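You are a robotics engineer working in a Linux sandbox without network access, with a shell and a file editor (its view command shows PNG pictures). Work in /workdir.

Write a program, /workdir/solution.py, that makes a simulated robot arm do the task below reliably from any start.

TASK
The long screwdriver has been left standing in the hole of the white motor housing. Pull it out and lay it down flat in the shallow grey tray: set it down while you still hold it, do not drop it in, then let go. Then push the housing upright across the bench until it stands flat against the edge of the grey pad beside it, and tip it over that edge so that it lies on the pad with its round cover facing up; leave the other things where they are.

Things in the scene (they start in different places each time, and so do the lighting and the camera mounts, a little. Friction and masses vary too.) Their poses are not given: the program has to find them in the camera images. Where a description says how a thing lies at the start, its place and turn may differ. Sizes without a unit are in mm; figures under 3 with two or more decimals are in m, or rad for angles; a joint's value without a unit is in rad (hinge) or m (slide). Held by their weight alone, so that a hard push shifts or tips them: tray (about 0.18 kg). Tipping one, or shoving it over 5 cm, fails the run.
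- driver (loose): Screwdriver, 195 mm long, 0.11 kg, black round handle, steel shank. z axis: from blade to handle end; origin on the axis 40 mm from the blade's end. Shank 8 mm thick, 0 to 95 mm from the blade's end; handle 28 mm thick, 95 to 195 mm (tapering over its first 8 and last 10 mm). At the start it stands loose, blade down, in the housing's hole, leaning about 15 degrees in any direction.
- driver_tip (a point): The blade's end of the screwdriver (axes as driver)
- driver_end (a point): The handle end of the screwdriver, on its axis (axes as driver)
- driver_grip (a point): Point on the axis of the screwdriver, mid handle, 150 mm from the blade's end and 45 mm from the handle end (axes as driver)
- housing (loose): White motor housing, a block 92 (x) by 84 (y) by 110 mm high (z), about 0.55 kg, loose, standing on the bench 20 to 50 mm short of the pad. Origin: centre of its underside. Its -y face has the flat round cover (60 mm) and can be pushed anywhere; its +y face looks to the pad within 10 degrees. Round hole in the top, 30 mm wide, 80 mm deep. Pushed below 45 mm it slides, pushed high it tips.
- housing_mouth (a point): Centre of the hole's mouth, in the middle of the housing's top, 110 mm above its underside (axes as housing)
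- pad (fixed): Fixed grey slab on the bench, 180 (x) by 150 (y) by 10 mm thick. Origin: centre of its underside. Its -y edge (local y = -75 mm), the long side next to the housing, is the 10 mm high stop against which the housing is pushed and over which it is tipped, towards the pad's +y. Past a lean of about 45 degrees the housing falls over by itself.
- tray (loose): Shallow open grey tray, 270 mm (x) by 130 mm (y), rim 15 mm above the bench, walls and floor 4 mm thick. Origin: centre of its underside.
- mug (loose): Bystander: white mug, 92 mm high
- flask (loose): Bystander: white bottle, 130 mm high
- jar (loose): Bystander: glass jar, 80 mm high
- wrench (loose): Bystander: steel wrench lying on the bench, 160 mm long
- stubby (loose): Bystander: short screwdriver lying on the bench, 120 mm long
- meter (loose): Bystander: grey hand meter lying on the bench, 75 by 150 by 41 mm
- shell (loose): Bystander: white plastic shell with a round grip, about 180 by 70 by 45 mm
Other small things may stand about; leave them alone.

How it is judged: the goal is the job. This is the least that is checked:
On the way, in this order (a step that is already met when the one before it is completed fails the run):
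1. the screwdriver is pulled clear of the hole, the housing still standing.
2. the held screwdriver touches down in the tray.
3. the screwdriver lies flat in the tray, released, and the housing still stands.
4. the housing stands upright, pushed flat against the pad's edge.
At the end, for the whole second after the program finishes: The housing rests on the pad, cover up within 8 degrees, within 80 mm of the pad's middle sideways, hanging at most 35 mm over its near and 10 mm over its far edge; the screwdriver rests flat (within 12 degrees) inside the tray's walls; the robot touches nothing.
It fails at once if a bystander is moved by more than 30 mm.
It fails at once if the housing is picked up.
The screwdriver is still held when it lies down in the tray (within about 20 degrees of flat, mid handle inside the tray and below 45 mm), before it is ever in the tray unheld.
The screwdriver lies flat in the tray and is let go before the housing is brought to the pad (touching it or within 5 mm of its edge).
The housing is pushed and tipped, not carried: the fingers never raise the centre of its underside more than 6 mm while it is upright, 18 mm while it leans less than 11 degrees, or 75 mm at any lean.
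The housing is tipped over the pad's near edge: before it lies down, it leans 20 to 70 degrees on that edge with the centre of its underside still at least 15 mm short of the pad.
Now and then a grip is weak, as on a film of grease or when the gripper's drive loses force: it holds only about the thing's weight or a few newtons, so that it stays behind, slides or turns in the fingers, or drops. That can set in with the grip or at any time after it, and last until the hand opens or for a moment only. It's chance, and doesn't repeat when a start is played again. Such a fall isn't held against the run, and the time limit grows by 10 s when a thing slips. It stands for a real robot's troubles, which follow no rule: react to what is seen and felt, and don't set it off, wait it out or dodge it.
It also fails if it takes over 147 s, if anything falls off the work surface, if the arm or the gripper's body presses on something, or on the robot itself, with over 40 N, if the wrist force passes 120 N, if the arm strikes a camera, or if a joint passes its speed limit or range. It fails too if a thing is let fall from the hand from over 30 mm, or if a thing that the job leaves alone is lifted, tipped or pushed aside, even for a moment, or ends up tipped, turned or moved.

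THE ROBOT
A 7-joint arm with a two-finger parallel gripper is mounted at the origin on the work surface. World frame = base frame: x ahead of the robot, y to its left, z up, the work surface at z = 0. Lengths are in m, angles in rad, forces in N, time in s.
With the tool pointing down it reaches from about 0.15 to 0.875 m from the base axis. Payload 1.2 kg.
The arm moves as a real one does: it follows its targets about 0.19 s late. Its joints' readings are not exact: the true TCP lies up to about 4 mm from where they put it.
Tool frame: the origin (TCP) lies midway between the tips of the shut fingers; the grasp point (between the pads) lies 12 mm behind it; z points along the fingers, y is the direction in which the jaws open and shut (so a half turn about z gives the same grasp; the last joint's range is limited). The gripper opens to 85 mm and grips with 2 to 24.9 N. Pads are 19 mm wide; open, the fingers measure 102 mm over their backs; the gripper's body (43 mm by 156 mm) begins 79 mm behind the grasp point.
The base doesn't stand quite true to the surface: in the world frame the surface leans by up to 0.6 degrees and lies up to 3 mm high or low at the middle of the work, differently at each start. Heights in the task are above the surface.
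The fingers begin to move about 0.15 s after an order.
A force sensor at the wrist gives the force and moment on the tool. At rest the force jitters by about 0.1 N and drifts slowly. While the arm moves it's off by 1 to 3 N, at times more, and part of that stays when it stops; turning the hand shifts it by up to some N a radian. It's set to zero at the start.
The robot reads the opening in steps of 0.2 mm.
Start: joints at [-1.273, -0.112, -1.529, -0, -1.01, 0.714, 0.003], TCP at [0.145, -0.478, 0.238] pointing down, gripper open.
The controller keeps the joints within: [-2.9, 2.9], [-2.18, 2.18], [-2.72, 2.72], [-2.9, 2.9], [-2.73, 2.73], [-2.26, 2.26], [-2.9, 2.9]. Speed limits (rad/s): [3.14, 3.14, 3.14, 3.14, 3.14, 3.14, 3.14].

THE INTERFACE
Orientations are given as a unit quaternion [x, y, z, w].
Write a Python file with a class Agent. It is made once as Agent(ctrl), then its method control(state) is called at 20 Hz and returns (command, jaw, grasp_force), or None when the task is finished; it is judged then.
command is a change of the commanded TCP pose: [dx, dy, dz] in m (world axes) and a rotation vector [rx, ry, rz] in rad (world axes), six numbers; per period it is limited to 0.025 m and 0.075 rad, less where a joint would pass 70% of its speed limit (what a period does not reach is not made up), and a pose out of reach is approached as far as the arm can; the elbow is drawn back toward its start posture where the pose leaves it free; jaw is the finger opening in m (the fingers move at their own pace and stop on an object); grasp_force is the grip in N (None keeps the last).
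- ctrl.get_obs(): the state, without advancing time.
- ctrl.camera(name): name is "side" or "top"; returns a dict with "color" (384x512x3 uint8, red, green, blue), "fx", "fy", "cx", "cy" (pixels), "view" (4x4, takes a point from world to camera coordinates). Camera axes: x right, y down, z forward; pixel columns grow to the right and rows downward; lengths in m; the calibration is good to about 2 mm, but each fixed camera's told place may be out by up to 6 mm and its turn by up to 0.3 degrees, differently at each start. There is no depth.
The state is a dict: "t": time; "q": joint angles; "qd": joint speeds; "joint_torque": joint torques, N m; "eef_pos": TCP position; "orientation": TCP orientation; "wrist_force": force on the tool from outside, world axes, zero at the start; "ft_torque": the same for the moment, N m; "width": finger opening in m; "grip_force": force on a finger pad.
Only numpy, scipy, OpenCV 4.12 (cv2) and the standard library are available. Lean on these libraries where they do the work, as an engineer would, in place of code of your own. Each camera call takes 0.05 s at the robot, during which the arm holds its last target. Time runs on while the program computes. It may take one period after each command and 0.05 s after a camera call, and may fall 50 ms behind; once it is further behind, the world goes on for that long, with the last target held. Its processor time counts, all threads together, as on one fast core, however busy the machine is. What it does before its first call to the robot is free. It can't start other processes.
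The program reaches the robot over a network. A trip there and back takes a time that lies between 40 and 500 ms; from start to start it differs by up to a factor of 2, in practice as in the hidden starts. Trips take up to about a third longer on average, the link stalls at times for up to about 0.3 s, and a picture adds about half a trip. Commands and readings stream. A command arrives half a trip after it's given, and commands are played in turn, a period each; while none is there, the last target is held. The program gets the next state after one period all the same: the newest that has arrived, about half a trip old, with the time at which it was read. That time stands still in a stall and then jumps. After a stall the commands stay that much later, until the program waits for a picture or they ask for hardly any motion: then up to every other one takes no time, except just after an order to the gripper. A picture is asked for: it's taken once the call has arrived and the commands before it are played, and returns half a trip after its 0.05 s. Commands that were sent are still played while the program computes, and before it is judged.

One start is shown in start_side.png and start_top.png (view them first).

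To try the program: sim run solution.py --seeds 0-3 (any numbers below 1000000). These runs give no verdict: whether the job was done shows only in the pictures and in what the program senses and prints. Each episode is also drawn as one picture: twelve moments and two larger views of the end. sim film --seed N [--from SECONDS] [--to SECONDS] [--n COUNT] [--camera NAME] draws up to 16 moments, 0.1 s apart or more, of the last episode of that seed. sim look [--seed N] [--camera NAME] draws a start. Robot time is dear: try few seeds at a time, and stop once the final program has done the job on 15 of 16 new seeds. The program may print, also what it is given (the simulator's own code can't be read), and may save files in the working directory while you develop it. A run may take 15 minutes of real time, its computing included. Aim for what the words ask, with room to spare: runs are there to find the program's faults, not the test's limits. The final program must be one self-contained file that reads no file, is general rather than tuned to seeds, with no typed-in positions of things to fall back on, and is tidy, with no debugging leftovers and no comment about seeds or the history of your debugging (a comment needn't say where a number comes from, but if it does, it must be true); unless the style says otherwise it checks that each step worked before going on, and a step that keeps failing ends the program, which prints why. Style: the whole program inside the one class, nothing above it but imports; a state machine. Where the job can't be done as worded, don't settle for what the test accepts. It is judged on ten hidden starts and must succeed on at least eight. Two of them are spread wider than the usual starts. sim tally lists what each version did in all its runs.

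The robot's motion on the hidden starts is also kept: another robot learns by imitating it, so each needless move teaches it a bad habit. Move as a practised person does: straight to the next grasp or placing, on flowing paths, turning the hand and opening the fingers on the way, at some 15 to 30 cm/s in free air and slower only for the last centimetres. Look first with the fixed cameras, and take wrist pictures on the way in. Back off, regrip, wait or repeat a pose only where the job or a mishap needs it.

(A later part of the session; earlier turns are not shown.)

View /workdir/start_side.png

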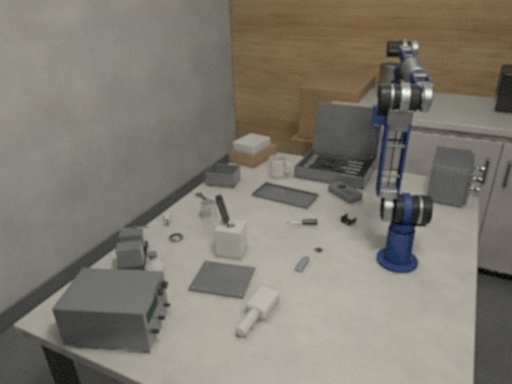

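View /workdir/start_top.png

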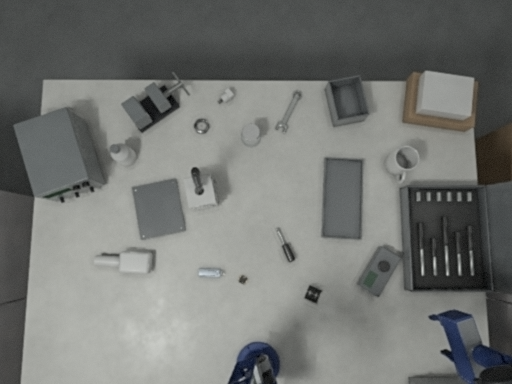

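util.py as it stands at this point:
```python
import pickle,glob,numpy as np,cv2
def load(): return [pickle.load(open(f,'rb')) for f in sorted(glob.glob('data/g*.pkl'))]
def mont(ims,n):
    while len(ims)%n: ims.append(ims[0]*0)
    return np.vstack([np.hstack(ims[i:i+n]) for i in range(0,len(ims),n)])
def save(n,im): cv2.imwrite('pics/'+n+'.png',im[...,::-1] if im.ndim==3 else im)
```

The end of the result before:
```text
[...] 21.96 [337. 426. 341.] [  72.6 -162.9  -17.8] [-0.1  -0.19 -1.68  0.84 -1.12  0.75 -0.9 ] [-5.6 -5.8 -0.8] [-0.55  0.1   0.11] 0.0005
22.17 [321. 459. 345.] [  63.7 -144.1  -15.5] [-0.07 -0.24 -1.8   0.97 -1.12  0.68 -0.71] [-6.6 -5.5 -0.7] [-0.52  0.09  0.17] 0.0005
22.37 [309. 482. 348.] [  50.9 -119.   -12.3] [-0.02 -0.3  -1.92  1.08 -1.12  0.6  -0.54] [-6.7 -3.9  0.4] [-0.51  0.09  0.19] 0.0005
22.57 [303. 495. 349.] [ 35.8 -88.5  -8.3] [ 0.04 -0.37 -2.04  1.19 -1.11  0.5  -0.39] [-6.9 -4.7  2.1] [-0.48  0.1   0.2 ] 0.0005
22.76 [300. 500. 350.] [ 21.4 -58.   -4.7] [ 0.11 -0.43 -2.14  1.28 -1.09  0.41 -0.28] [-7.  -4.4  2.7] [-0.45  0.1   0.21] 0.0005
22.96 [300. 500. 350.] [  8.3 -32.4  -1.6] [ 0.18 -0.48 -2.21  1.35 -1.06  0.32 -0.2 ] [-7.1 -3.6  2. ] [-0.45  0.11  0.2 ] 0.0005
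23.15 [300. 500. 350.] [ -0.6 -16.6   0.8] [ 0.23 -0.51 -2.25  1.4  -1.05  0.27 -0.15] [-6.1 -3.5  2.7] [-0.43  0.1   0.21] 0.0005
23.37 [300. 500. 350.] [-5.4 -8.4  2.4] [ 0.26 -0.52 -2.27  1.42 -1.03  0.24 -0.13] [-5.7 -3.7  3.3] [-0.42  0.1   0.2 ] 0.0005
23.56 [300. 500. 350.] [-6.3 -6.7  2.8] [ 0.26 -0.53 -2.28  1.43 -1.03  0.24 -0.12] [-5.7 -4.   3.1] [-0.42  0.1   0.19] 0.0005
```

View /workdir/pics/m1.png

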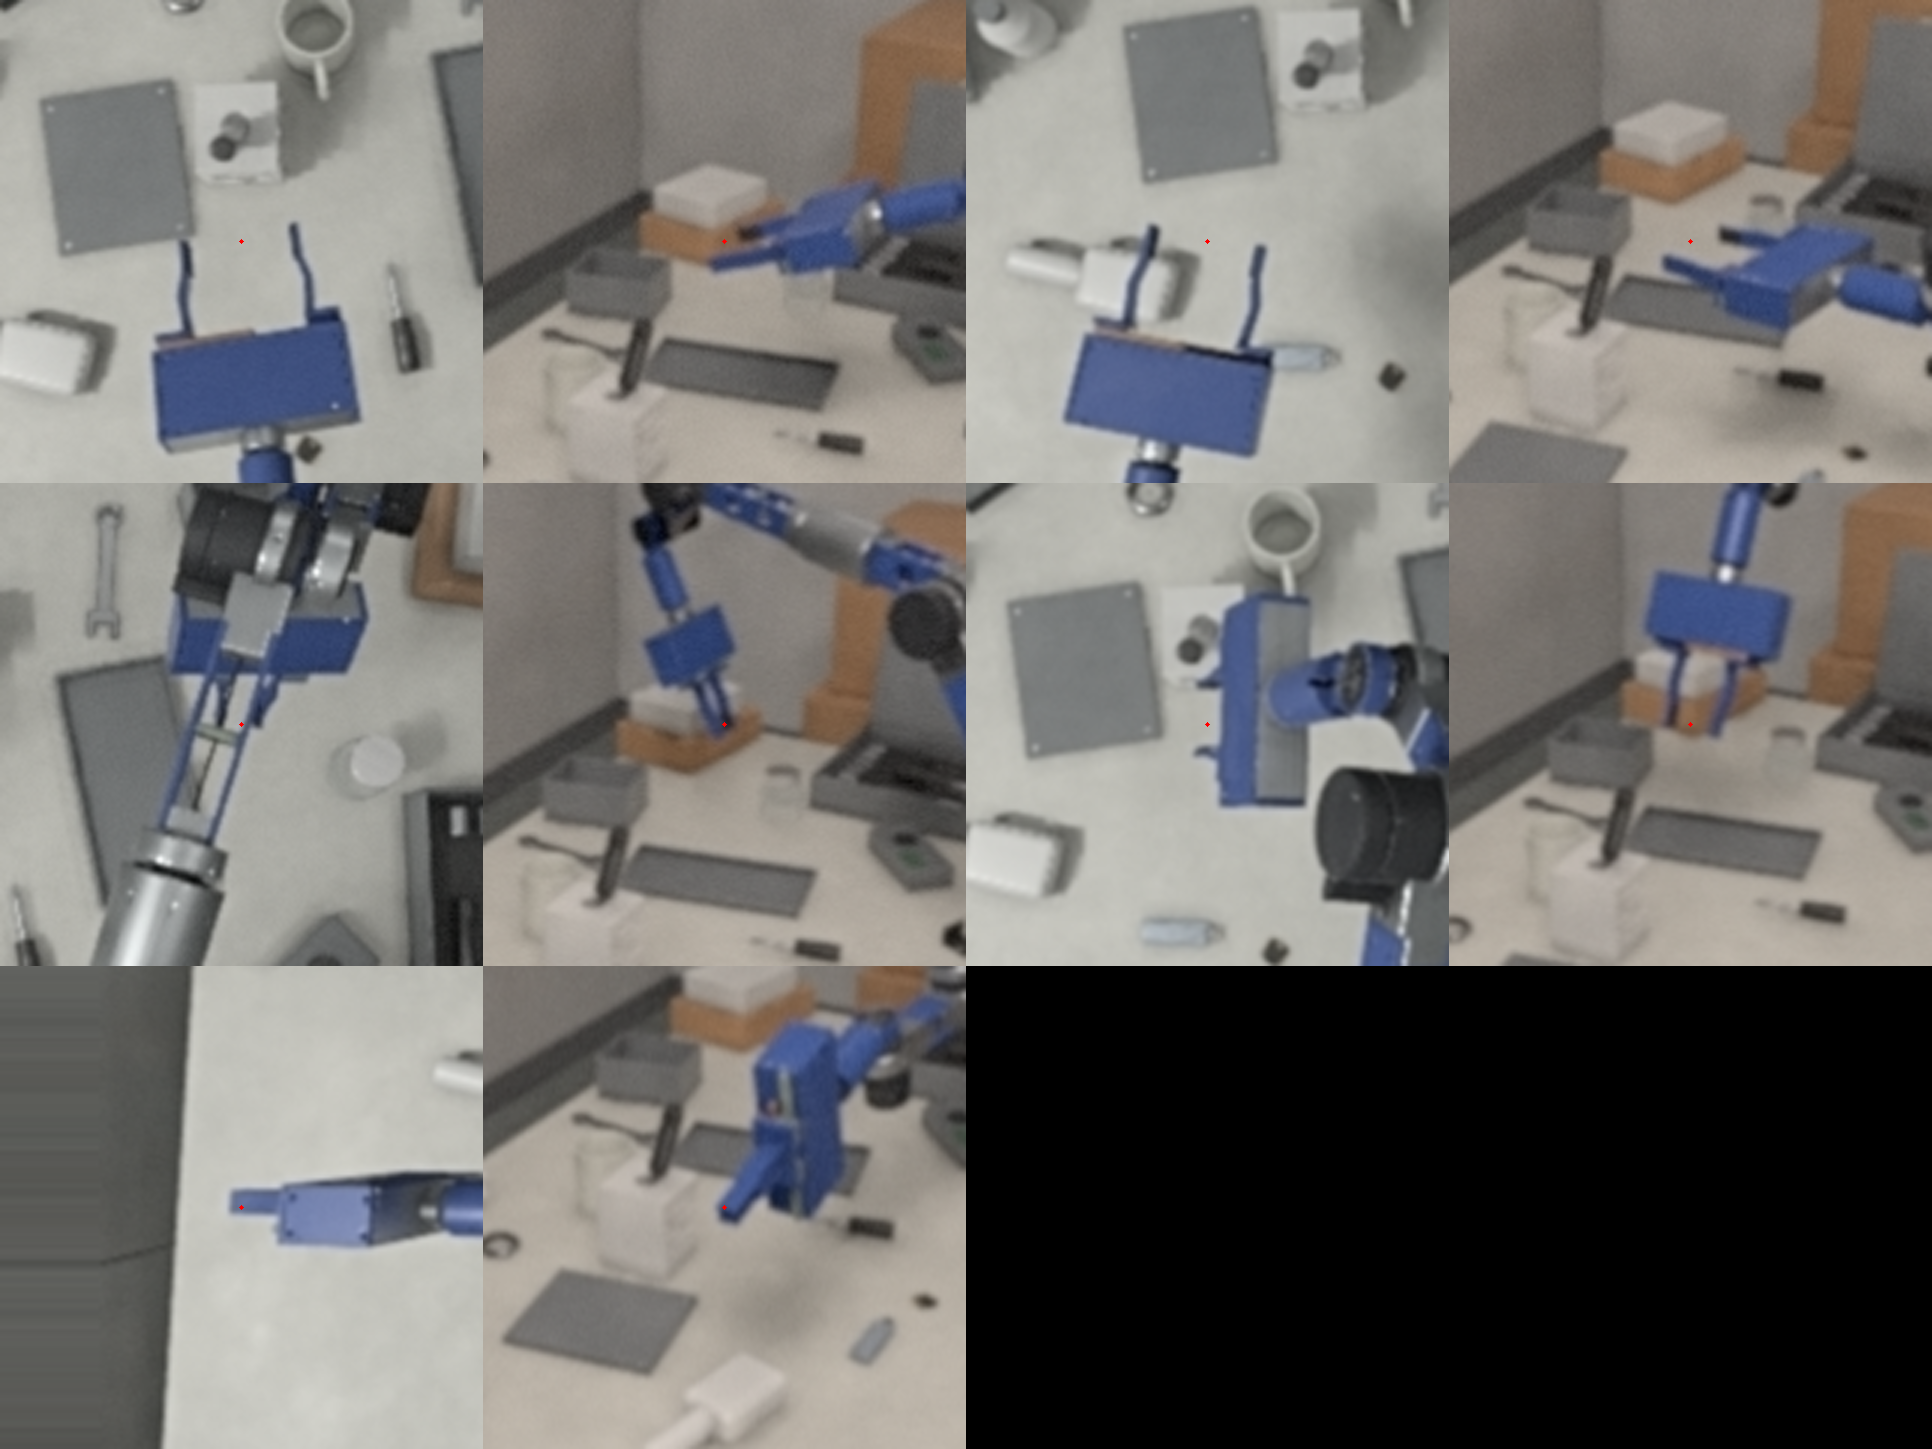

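```bash
cd /workdir; cat > fitk.py <<'E'
from util import *
from scipy.spatial.transform import Rotation as R
from scipy.optimize import least_squares
np.set_printoptions(precision=4,suppress=True,linewidth=200)
L,P=pickle.load(open('logs/explore.pkl','rb'))
S=[l[0] for l in L[::3]]
Q=np.array([s['q'] for s in S]);X=np.array([s['eef_pos'] for s in S]);O=R.from_quat([s['orientation'] for s in S])
import itertools
best=[]
for sg in itertools.product([1,-1],repeat=6):
    ax=np.array([[0,0,1],[0,sg[0],0],[0,sg[1],0],[0,0,sg[2]],[0,sg[3],0],[0,sg[4],0],[0,0,sg[5]]],float)
    r=R.identity(len(Q))
    for i in range(7): r=r*R.from_rotvec(Q[:,i:i+1]*ax[i])
    e=r.inv()*O; m=e.mean(); best.append(((m.inv()*e).magnitude().mean(),sg,ax,m))
best.sort(key=lambda b:b[0]); print([b[:2] for b in best[:3]]); _,sg,ax,m=best[0]; print(m.as_matrix())
r=R.identity(len(Q)); A=[]
for i in range(7):
    r=r*R.from_rotvec(Q[:,i:i+1]*ax[i]); A.append(r.as_matrix())
A=np.concatenate(A,2).reshape(-1,21)
x=np.linalg.lstsq(A,X.ravel(),rcond=1e-6)[0]; print(x.reshape(7,3),np.abs(A@x-X.ravel()).max())
D=load()
q=np.array([d['st']['q'] for d in D]);p=np.array([d['st']['eef_pos'] for d in D]);print(q.mean(0),q.std(0),p.mean(0),p.std(0))
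E
python3 fitk.py
```

```text
[(np.float64(2.52510953984356e-16), (1, -1, 1, -1, 1, 1)), (np.float64(0.3391339484474458), (-1, 1, -1, -1, 1, -1)), (np.float64(0.6091884096350438), (1, -1, 1, 1, -1, -1))]
[[ 1.  0. -0.]
 [-0.  1. -0.]
 [-0.  0.  1.]]
[[ 0.      0.0006  0.2065]
 [ 0.      0.0006  0.3672]
 [-0.      0.0006  0.2292]
 [-0.     -0.0011  0.2292]
 [ 0.     -0.0011  0.1342]
 [ 0.     -0.0011  0.1506]
 [ 0.      0.      0.1506]] 1.9984014443252818e-15
[-1.2724 -0.1079 -1.5327  0.0017 -1.0156  0.7112  0.0034] [0.0028 0.     0.0019 0.0014 0.0001 0.     0.0001] [ 0.1455 -0.4757  0.2344] [0.0015 0.0007 0.001 ]
```

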